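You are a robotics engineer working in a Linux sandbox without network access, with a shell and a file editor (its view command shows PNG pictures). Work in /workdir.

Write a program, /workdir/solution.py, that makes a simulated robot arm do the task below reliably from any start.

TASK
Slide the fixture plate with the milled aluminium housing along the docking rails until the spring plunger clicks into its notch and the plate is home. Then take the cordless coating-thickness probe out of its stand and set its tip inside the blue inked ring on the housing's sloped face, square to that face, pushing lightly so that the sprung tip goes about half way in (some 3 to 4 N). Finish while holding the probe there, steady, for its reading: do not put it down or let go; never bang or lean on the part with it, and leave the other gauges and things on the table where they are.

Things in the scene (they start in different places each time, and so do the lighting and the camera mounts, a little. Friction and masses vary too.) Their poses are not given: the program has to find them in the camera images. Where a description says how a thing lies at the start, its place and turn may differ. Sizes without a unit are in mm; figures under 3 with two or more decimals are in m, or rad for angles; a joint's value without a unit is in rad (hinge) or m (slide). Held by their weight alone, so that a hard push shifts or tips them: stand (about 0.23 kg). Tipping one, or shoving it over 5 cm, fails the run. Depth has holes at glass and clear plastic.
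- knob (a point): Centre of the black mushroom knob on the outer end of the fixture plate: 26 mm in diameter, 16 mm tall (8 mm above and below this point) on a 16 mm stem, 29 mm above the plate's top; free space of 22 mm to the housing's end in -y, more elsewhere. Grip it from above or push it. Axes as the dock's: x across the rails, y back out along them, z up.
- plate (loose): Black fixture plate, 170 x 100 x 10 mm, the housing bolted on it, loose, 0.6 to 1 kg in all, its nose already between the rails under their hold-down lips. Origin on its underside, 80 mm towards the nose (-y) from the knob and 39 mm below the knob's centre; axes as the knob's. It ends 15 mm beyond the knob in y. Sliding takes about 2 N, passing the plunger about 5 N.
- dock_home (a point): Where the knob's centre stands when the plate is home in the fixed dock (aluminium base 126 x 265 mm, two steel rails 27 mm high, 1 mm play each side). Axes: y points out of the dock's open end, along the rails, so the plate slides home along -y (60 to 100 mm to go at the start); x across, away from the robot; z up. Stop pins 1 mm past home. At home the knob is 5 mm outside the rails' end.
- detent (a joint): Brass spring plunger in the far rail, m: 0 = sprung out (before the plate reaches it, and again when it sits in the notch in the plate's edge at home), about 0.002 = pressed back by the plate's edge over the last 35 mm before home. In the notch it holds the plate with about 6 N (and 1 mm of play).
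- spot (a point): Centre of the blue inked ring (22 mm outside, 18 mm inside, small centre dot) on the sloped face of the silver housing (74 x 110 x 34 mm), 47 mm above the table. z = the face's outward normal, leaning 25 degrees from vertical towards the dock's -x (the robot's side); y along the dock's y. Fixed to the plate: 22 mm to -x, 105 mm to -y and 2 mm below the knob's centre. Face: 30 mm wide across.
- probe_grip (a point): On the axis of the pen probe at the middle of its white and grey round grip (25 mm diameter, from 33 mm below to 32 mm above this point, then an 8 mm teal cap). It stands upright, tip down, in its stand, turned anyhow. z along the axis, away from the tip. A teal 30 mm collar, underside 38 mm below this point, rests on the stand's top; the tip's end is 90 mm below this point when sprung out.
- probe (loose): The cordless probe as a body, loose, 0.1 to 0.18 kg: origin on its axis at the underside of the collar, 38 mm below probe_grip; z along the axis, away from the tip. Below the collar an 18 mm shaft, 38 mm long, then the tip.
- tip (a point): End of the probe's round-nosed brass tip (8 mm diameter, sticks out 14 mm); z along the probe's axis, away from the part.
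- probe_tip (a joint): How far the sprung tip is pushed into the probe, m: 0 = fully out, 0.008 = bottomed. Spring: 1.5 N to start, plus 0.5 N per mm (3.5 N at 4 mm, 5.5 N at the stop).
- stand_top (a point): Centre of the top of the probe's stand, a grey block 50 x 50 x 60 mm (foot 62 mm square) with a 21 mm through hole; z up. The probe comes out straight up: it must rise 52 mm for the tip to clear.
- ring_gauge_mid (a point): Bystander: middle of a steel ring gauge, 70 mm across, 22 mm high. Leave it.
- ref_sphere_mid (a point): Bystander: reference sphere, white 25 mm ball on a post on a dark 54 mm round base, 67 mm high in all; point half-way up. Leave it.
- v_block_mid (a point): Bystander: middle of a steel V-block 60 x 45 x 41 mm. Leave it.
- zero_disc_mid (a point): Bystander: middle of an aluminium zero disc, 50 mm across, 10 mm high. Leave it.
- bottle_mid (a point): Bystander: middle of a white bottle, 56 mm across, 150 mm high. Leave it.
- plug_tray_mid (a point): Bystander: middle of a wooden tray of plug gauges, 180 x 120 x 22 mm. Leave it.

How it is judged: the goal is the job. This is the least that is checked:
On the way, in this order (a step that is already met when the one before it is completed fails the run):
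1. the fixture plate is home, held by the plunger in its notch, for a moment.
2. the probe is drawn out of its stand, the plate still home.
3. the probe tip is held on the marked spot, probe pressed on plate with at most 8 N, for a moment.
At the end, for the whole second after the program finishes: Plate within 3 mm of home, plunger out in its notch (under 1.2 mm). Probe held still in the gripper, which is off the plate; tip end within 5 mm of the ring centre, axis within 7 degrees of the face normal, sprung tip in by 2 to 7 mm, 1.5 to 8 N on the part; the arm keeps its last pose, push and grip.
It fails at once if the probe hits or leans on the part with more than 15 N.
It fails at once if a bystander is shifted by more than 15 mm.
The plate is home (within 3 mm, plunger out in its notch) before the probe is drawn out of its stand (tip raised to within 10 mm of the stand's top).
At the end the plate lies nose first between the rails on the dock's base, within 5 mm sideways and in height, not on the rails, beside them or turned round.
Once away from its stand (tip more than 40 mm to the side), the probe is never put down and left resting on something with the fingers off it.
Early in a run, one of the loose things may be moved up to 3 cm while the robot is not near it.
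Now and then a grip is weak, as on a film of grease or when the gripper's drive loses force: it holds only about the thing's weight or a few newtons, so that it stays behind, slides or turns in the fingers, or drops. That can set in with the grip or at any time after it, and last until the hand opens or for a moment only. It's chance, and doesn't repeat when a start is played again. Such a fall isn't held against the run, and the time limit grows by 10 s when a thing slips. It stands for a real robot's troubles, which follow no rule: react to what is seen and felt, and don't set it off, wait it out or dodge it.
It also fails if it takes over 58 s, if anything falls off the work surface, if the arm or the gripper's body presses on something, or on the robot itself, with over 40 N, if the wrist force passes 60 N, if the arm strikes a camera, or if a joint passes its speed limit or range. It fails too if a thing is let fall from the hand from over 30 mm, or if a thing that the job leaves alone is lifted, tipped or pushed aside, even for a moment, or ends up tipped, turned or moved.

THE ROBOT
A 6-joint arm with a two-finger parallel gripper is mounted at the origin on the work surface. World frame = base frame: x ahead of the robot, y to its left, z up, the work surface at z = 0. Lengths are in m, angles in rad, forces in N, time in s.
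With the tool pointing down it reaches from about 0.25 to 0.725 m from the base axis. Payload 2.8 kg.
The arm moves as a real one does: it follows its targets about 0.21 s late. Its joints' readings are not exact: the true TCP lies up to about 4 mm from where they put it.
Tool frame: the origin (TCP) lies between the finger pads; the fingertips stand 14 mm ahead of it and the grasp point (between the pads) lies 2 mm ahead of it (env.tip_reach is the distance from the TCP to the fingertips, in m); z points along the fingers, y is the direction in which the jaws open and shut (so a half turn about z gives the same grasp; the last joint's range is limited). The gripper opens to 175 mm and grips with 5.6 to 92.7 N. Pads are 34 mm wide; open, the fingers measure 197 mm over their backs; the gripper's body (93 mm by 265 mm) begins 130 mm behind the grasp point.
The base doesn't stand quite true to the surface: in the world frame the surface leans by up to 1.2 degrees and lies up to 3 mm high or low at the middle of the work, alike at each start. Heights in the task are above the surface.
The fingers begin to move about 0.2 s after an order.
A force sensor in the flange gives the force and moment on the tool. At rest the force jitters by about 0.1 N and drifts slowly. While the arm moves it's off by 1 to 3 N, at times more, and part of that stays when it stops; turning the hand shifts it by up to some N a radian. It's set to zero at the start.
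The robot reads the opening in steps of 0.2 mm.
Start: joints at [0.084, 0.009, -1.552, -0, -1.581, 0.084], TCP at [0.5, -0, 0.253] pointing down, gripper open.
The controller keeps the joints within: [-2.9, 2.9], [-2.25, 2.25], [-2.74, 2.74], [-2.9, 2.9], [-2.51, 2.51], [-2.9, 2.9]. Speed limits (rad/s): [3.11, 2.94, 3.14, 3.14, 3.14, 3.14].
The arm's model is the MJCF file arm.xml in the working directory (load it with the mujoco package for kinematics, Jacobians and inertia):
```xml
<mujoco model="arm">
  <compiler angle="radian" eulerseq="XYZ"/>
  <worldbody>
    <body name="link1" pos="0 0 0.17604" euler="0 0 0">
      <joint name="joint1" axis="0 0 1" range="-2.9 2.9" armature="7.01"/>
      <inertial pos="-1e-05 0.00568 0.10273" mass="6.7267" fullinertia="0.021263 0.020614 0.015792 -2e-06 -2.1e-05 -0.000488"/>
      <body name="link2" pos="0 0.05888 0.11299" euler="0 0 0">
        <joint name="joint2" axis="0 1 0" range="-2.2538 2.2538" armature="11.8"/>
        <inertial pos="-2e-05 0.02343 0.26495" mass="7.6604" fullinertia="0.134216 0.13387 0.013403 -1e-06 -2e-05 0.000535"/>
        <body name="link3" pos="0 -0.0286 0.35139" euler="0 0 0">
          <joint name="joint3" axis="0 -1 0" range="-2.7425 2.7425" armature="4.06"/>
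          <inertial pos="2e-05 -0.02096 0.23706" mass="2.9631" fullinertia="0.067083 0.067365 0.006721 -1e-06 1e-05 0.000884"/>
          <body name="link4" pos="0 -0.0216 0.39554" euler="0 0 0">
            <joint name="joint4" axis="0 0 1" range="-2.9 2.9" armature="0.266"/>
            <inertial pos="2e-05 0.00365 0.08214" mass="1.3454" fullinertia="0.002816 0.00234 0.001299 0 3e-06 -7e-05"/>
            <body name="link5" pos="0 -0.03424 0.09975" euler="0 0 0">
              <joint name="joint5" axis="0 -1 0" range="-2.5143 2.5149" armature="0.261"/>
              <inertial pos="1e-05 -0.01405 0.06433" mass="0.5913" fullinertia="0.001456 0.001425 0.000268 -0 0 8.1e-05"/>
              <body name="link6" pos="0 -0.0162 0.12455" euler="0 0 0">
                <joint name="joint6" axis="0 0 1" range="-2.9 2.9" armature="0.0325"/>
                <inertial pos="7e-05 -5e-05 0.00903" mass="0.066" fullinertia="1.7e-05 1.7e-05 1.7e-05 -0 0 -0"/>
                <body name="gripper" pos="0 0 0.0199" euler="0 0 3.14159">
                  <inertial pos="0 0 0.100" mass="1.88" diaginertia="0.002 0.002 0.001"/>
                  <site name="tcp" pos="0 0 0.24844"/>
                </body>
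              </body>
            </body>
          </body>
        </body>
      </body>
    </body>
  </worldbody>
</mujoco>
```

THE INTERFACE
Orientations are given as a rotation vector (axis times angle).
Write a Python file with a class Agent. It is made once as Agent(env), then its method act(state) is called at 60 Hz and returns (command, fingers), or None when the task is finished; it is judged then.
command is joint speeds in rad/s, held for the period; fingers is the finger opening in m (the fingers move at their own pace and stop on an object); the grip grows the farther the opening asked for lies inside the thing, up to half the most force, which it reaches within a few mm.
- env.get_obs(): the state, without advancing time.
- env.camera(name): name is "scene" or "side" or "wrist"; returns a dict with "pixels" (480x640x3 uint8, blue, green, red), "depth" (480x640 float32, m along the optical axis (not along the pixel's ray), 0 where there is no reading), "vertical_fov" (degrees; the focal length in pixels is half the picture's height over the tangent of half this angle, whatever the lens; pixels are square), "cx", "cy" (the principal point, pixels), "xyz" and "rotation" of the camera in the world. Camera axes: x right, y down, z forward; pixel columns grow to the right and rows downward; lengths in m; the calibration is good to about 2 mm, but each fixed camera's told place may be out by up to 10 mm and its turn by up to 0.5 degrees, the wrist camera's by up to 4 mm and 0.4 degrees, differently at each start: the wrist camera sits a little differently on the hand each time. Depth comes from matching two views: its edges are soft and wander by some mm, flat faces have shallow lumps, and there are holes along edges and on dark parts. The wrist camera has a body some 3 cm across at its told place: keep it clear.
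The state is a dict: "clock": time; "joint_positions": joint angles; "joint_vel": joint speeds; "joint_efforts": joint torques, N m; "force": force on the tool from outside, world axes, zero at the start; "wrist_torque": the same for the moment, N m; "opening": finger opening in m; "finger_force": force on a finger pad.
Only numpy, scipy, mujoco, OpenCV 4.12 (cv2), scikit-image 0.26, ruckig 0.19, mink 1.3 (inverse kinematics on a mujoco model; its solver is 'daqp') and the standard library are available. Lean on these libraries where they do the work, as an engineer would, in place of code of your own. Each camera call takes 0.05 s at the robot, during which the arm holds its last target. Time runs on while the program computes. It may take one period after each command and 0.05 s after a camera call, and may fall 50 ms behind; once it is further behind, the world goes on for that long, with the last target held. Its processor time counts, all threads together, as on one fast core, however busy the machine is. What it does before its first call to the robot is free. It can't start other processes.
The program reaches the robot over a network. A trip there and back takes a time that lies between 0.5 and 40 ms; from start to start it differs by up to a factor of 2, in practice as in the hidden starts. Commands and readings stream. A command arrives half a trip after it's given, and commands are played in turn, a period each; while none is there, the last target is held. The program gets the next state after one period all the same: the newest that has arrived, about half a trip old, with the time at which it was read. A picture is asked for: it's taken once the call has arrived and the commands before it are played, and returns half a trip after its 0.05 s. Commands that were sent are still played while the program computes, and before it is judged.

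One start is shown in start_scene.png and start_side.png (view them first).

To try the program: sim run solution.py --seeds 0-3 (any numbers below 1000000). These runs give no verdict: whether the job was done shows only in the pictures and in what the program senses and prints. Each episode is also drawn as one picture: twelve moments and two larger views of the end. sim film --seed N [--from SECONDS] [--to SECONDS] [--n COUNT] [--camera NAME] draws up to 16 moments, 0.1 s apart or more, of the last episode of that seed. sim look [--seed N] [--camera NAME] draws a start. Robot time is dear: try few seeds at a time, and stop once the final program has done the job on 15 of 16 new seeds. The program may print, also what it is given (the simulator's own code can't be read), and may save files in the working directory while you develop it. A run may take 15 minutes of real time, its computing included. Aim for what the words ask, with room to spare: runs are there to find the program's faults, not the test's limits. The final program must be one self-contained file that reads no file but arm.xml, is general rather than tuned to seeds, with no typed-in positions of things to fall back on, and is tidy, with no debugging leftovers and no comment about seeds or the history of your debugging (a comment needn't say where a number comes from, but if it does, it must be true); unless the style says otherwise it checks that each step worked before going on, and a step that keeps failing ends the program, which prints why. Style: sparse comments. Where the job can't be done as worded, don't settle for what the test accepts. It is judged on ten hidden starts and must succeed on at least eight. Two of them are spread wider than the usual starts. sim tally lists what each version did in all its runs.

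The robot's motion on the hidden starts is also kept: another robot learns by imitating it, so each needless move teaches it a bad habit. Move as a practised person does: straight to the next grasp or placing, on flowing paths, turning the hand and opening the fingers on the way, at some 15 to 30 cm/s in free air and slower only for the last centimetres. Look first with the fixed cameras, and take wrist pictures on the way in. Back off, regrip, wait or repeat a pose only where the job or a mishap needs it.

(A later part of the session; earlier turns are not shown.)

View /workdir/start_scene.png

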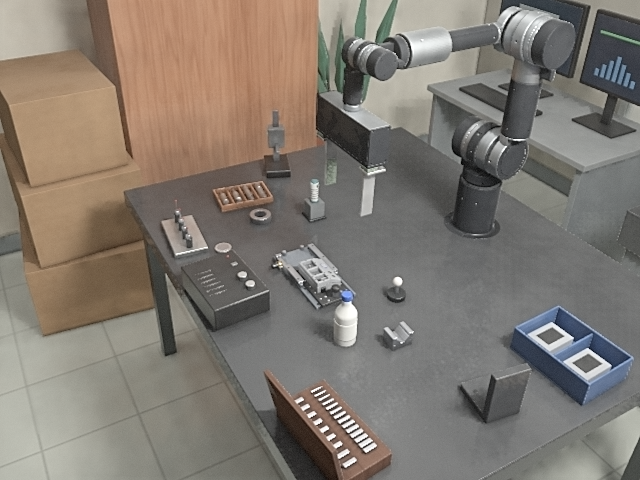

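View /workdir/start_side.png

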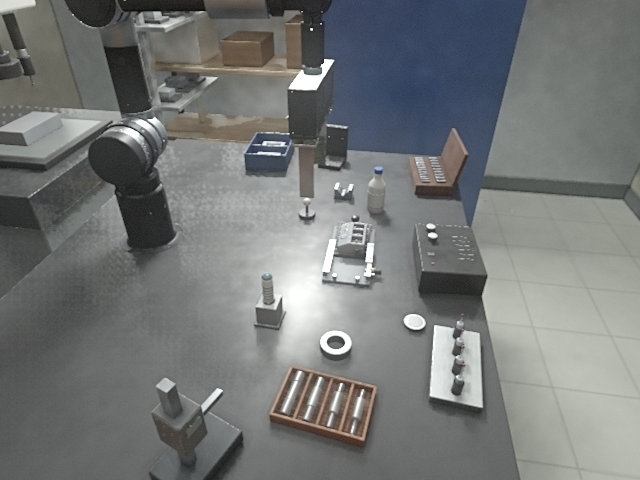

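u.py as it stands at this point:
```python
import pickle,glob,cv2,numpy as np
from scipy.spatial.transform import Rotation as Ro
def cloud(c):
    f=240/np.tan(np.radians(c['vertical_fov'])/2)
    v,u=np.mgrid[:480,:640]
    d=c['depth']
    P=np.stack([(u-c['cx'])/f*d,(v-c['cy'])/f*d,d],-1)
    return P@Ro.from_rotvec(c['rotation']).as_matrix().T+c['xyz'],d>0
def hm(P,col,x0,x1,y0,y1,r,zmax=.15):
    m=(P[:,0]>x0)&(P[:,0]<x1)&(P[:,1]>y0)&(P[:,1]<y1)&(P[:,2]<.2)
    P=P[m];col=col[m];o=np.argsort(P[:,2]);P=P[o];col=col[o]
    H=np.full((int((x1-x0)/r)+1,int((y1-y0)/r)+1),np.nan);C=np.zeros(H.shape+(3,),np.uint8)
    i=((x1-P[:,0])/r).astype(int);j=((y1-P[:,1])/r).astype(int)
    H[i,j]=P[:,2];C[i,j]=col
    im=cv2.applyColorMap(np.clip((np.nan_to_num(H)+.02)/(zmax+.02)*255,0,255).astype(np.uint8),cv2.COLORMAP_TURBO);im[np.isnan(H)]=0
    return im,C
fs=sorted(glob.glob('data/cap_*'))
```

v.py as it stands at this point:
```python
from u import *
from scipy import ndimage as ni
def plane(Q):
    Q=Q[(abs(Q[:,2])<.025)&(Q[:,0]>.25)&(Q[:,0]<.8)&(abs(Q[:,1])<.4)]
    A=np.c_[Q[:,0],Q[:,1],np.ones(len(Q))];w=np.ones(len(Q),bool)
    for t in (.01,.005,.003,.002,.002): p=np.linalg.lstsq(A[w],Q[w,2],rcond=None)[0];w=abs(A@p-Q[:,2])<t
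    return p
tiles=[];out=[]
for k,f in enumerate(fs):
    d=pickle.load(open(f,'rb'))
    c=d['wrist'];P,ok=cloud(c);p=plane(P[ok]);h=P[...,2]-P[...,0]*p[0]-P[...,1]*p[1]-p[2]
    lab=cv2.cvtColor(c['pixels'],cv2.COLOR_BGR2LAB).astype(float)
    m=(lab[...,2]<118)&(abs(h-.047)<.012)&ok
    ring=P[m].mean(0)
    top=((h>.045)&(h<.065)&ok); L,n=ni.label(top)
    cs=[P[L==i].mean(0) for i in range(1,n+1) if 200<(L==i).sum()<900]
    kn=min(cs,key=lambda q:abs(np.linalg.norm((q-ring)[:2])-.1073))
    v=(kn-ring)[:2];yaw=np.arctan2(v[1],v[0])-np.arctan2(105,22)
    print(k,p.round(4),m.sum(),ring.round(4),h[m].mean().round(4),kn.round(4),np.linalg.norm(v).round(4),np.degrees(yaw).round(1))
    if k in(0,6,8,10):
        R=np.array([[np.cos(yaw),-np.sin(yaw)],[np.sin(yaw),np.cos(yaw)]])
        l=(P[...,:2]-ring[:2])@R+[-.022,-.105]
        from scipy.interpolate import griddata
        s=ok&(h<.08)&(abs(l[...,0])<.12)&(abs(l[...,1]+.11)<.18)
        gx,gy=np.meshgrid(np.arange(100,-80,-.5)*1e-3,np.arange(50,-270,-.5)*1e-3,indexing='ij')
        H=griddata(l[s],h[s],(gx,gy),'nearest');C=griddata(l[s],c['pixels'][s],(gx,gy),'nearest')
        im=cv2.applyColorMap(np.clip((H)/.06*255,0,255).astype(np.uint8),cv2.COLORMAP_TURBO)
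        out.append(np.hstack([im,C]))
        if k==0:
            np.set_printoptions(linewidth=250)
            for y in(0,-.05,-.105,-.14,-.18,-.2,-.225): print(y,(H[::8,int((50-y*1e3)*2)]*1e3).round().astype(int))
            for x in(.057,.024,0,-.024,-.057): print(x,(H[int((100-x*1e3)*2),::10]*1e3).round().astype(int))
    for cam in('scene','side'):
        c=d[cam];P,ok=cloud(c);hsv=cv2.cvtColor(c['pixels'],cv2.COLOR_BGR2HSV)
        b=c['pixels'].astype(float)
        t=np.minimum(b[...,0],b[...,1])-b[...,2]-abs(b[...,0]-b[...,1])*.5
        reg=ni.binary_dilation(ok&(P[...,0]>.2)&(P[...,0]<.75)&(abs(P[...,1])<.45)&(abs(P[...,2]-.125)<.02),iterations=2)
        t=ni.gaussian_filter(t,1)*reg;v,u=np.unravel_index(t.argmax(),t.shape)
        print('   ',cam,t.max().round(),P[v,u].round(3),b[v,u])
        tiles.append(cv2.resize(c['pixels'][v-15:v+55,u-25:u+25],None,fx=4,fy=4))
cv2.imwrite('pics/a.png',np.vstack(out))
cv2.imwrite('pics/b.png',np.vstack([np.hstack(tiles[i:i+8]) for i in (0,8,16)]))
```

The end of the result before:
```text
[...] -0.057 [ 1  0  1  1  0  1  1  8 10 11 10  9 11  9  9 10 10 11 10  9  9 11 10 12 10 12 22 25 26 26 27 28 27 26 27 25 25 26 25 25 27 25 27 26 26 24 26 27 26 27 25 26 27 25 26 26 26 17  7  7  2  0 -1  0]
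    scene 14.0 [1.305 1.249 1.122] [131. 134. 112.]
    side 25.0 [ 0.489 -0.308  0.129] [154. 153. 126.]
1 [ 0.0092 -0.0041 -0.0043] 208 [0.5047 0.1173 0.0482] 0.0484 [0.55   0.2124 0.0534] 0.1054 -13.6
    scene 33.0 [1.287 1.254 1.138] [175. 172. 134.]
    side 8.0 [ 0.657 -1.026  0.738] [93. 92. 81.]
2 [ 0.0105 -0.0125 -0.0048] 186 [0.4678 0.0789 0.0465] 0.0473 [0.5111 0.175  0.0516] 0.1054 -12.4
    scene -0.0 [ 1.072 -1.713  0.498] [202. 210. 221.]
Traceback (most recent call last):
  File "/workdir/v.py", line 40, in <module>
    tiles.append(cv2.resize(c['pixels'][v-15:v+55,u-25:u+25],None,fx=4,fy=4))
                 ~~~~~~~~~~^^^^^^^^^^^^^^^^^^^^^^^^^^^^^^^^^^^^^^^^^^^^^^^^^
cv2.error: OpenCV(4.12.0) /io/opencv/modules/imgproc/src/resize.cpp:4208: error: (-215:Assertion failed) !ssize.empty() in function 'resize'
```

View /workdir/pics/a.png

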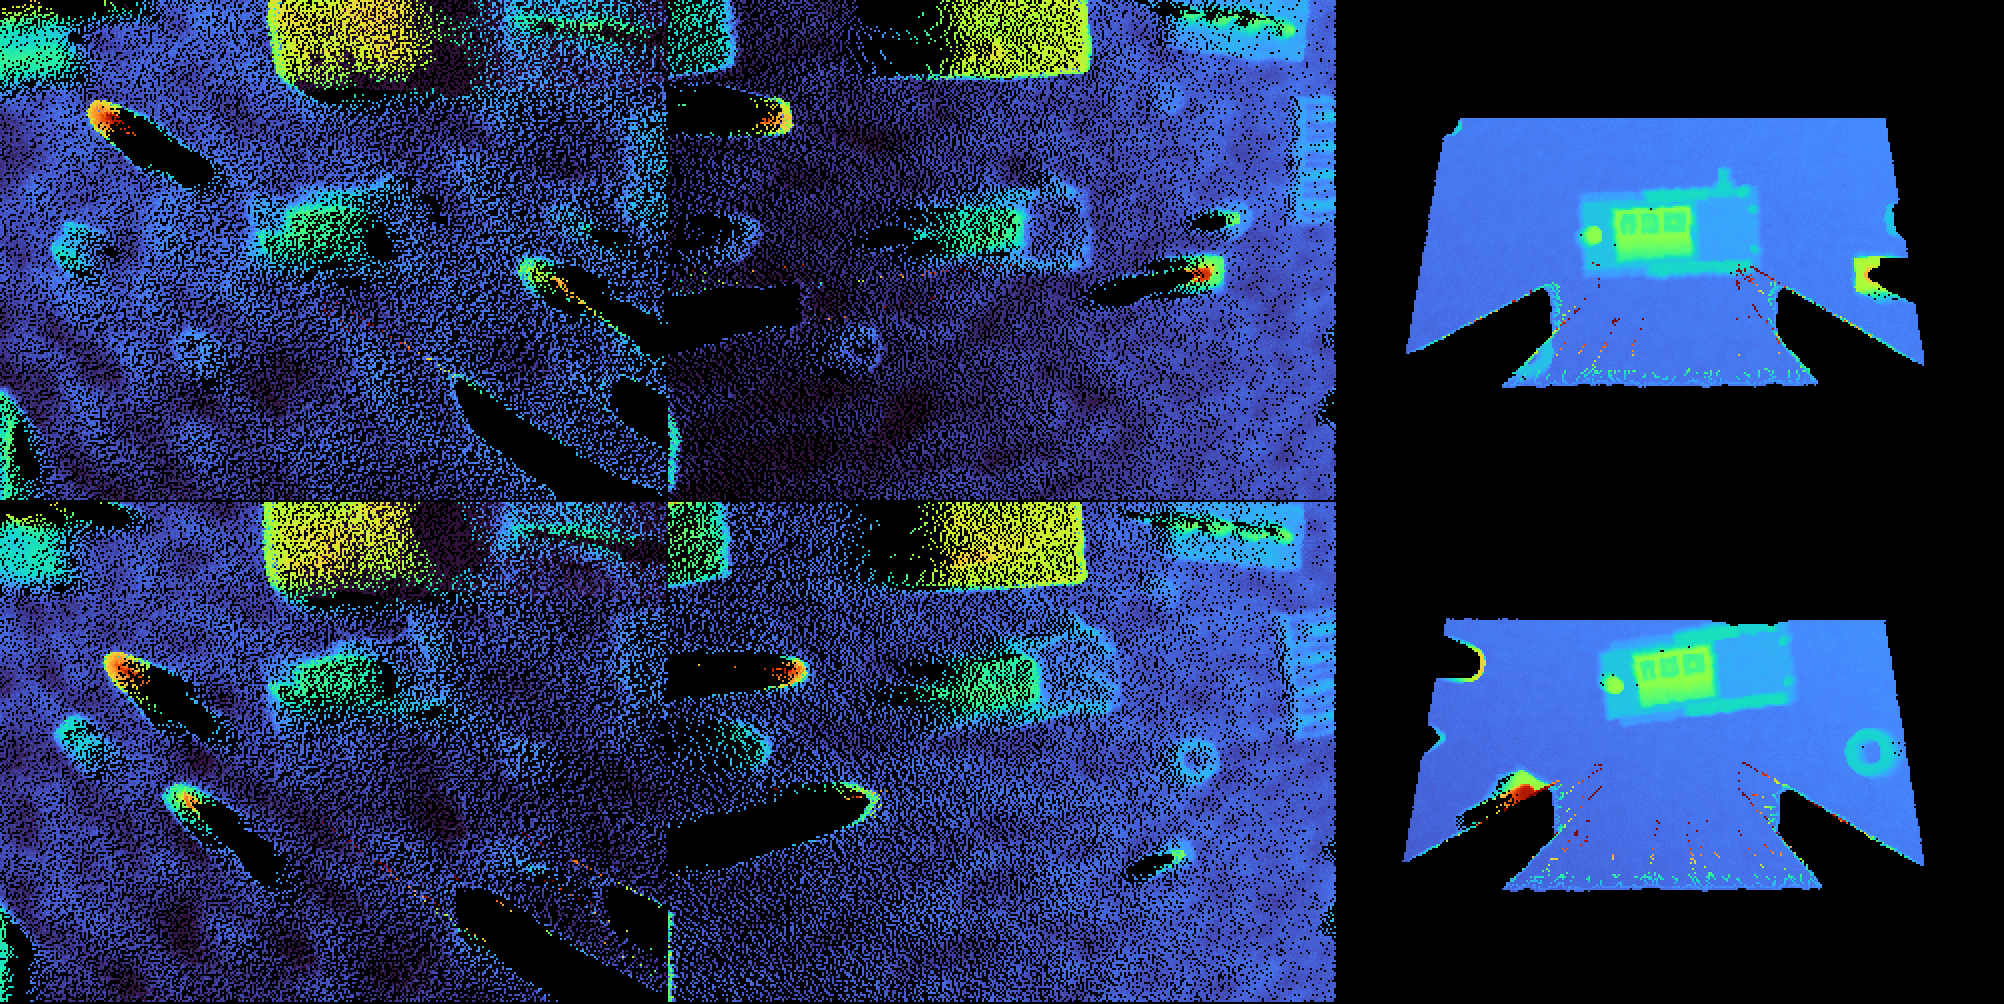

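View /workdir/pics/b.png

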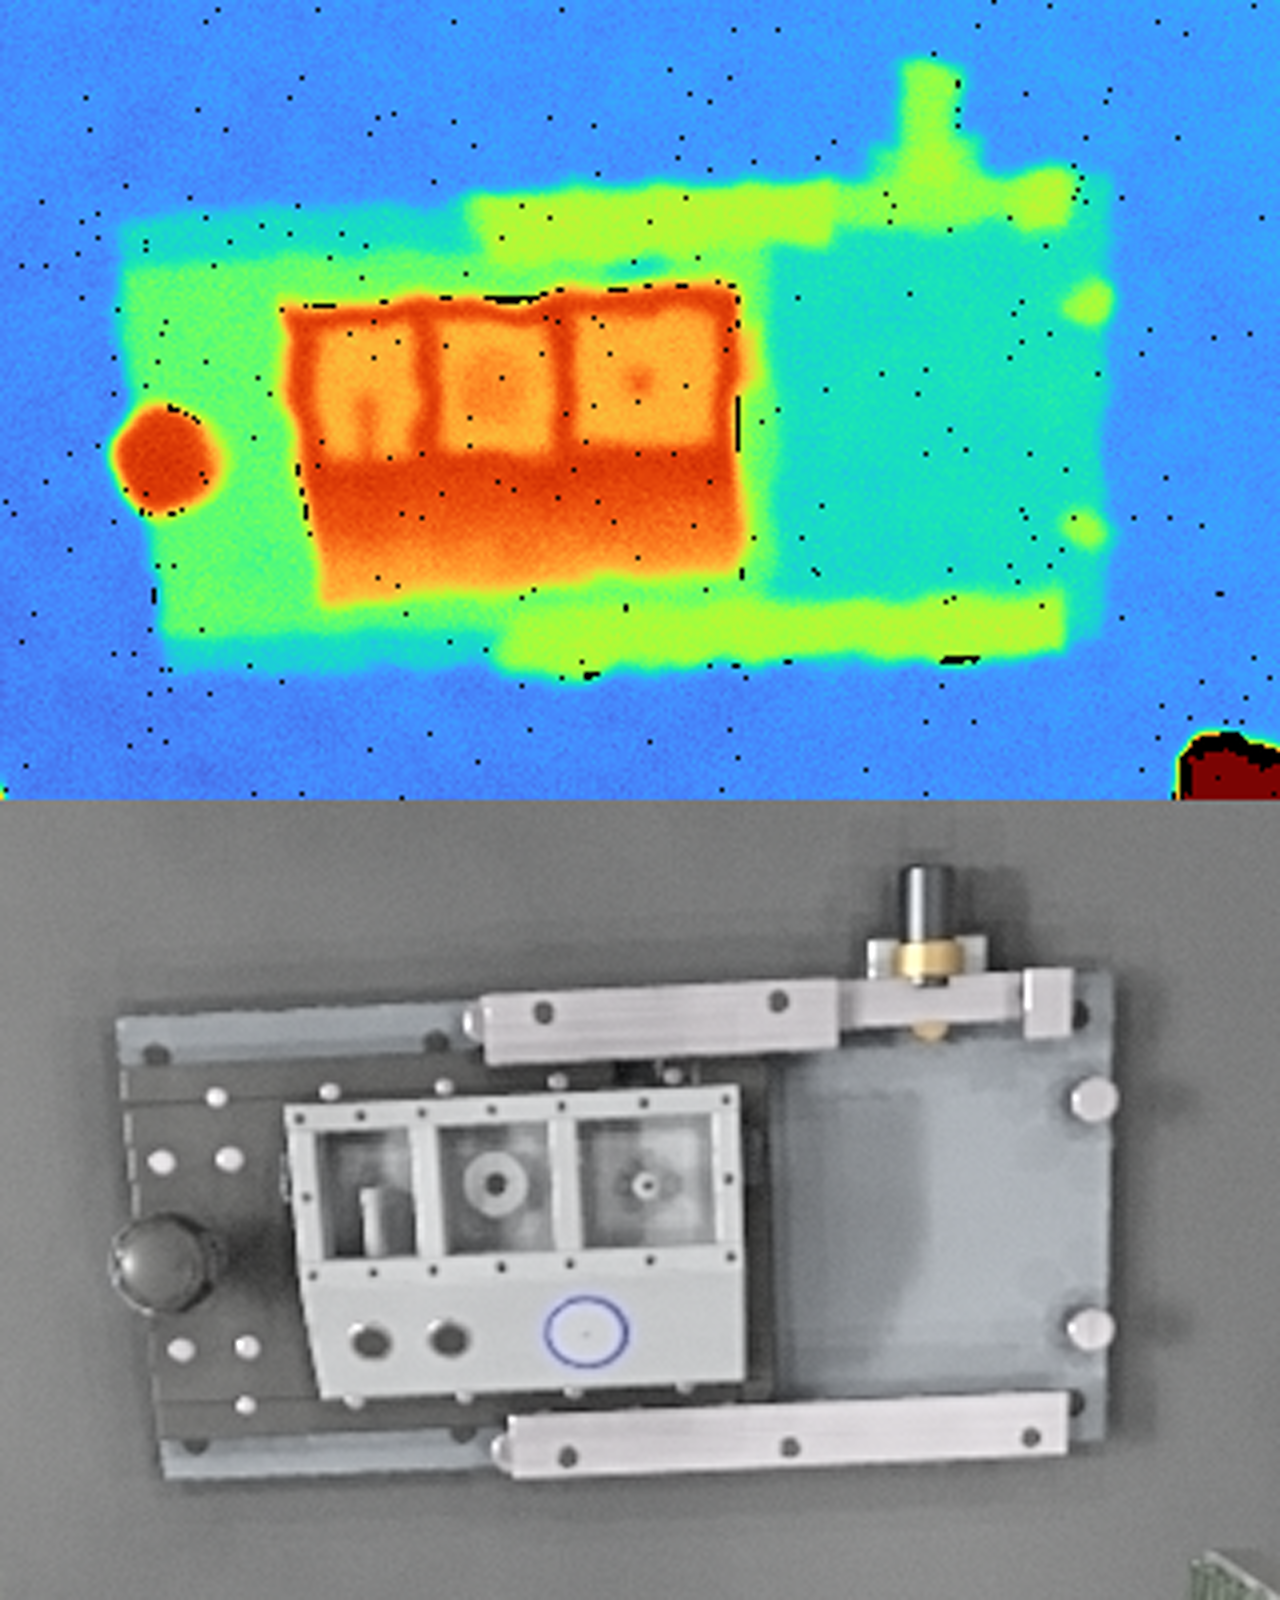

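```bash
cd /workdir; python3 - <<'E'
s=open('v.py').read()
a=s.index("        reg=ni.binary")
b=s.index("        t=ni.gaussian")
s=s[:a]+"""        c2=dict(c,depth=np.ones((480,640)));D=cloud(c2)[0]-c['xyz'];Q=c['xyz']+D*((.134-c['xyz'][2])/D[...,2:]);P=Q
        reg=(Q[...,0]>.15)&(Q[...,0]<.75)&(abs(Q[...,1])<.5)
"""+s[b:]
s=s.replace("if k==0:","if 0:")
open('v.py','w').write(s)
E
python3 v.py
```

View /workdir/pics/a.png

View /workdir/pics/b.png

```text
0 [ 0.0086 -0.0065  0.0001] 236 [0.5289 0.0069 0.0516] 0.047 [0.5474 0.1115 0.057 ] 0.1062 1.8
    scene 14.0 [ 0.491 -0.31   0.134] [131. 134. 112.]
    side 25.0 [ 0.49  -0.313  0.134] [154. 153. 126.]
1 [ 0.0092 -0.0041 -0.0043] 208 [0.5047 0.1173 0.0482] 0.0484 [0.55   0.2124 0.0534] 0.1054 -13.6
    scene 33.0 [0.334 0.261 0.134] [175. 172. 134.]
    side 10.0 [0.343 0.259 0.134] [176. 172. 158.]
2 [ 0.0105 -0.0125 -0.0048] 186 [0.4678 0.0789 0.0465] 0.0473 [0.5111 0.175  0.0516] 0.1054 -12.4
    scene 16.0 [ 0.658 -0.209  0.134] [170. 171. 147.]
    side 22.0 [ 0.659 -0.235  0.134] [157. 157. 133.]
3 [ 0.0086 -0.0081 -0.0018] 207 [0.4851 0.1419 0.0487] 0.0475 [0.4832 0.2472 0.0531] 0.1054 12.9
    scene 23.0 [ 0.515 -0.318  0.134] [154. 153. 127.]
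    side 32.0 [ 0.504 -0.341  0.134] [166. 163. 128.]
4 [ 0.0106 -0.0098 -0.0026] 171 [0.4939 0.1594 0.0483] 0.0473 [0.5267 0.2593 0.0533] 0.1051 -6.4
    scene 24.0 [ 0.498 -0.265  0.134] [159. 157. 128.]
    side 27.0 [ 0.493 -0.239  0.134] [147. 144. 115.]
5 [ 0.0084 -0.0074 -0.0013] 239 [0.6329 0.1015 0.0509] 0.0477 [0.6602 0.203  0.0566] 0.1051 -3.2
    scene 15.0 [ 0.47  -0.37   0.134] [166. 167. 146.]
    side 22.0 [ 0.461 -0.359  0.134] [130. 129. 106.]
6 [ 0.0084 -0.0084 -0.006 ] 260 [0.5907 0.0934 0.0456] 0.0473 [0.6326 0.1894 0.051 ] 0.1048 -11.7
    scene 14.0 [ 0.495 -0.359  0.134] [123. 123. 106.]
    side 20.0 [ 0.498 -0.35   0.134] [148. 148. 126.]
7 [ 0.0063 -0.0111 -0.0017] 257 [0.5984 0.1753 0.048 ] 0.0479 [0.6338 0.2736 0.0524] 0.1046 -8.0
    scene 21.0 [ 0.448 -0.338  0.134] [170. 169. 144.]
    side 26.0 [ 0.456 -0.341  0.134] [147. 146. 118.]
8 [ 0.0094 -0.0129 -0.001 ] 249 [0.5509 0.0134 0.0512] 0.0472 [0.5581 0.1198 0.0558] 0.1067 8.0
    scene 21.0 [ 0.421 -0.232  0.134] [169. 170. 143.]
    side 17.0 [ 0.419 -0.235  0.134] [156. 155. 136.]
9 [ 0.0147 -0.0108 -0.004 ] 258 [ 0.6183 -0.0257  0.053 ] 0.0477 [0.6242 0.0812 0.0582] 0.107 8.7
    scene 32.0 [0.462 0.236 0.134] [173. 170. 133.]
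    side 5.0 [ 0.591 -0.184  0.134] [253. 253. 247.]
10 [ 0.0104 -0.0062 -0.0051] 211 [0.5591 0.092  0.047 ] 0.0468 [0.5984 0.1897 0.0535] 0.1054 -10.1
    scene 21.0 [ 0.507 -0.108  0.134] [147. 146. 121.]
    side 11.0 [ 0.499 -0.104  0.134] [170. 170. 159.]
11 [ 0.0094 -0.0152 -0.0022] 187 [0.4928 0.1709 0.0473] 0.0475 [0.5379 0.2658 0.0512] 0.1051 -13.6
    scene 29.0 [0.34  0.242 0.134] [160. 157. 124.]
    side 15.0 [0.338 0.261 0.134] [178. 173. 153.]
[ WARN:0@10.472] global loadsave.cpp:1063 imwrite_ Unsupported depth image for selected encoder is fallbacked to CV_8U.
```

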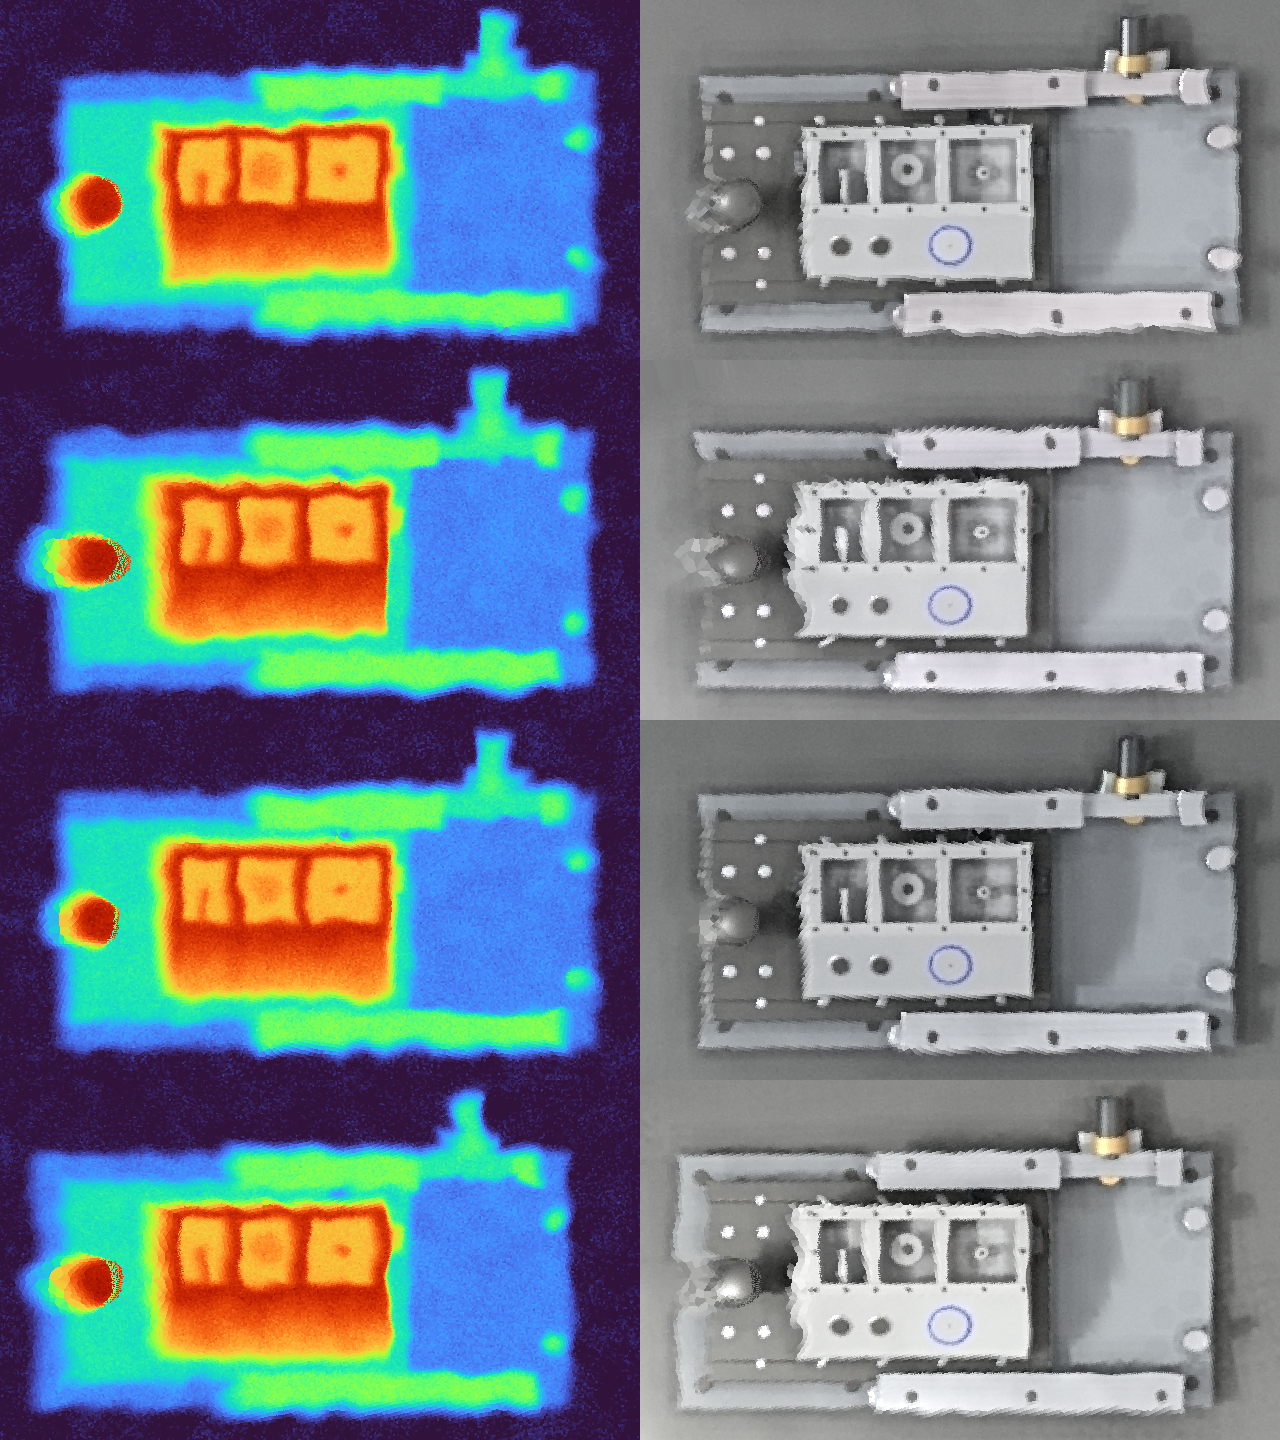

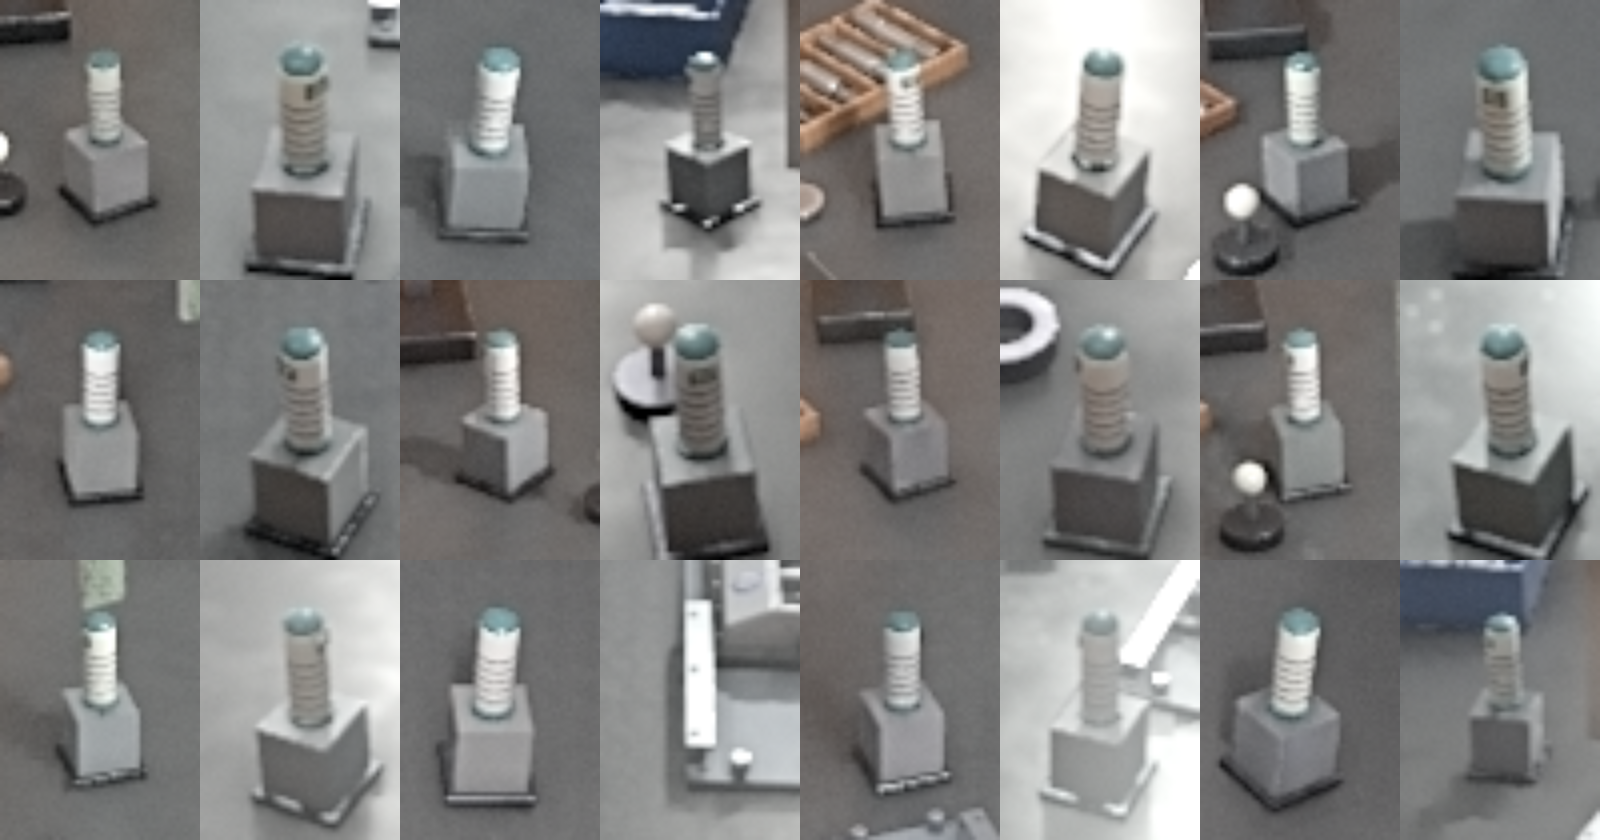

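```bash
cd /workdir; cat > v.py <<'E'
from u import *
import mujoco
m=mujoco.MjModel.from_xml_path('arm.xml');D=mujoco.MjData(m)
out=[]
for k,f in enumerate(fs):
    d=pickle.load(open(f,'rb'));D.qpos[:]=d['st']['joint_positions'];mujoco.mj_kinematics(m,D)
    R=D.site_xmat[0].reshape(3,3);p=D.site_xpos[0]
    c=d['wrist'];P,ok=cloud(c);T=(P-p)@R
    if k==0: print(R.round(3),(c['xyz']-p)@R,R.T@Ro.from_rotvec(c['rotation']).as_matrix(), c['depth'][ok].min())
    s=ok&(T[...,2]<.03)&(T[...,2]>-.12)
    Q=T[s]
    pad=(Q[:,2]>-.02)&(Q[:,2]<0.005)&(abs(Q[:,0])<.01)
    print(k,np.median(Q[pad&(Q[:,1]>0),1]).round(4),np.median(Q[pad&(Q[:,1]<0),1]).round(4))
    if k<3:
        im=np.zeros((600,1200,3),np.uint8)
        for (a,b,ox,oy) in((1,2,400,480),(0,2,1000,480)):
            im[np.clip((Q[:,b]*3500+oy).astype(int),0,599),np.clip((Q[:,a]*3500+ox).astype(int),0,1199)]=c['pixels'][s]
        dd=cv2.applyColorMap(np.clip((c['depth']-.05)/.25*255,0,255).astype(np.uint8),cv2.COLORMAP_TURBO);dd[~ok]=0
        out.append(np.hstack([im,cv2.resize(dd,(800,600))]))
cv2.imwrite('pics/a.png',np.vstack(out))
E
python3 v.py
```

View /workdir/pics/a.png

```text
[[ 1.     0.    -0.001]
 [ 0.    -1.     0.   ]
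 [-0.001 -0.    -1.   ]] [ 0.07535029  0.00581952 -0.22760708] [[-7.55279664e-04 -9.78151236e-01 -2.07893218e-01]
 [ 9.99999549e-01 -8.58310700e-04  4.05392482e-04]
 [-5.74972130e-04 -2.07892818e-01  9.78151443e-01]] 0.055726957
0 0.0865 -0.0881
1 0.0879 -0.0877
2 0.0877 -0.0876
3 0.0835 -0.0908
4 0.087 -0.0873
5 0.088 -0.0873
6 0.0868 -0.0885
7 0.0856 -0.0894
8 0.0854 -0.0886
9 0.0883 -0.0861
10 0.0835 -0.0911
11 0.0881 -0.0864
```

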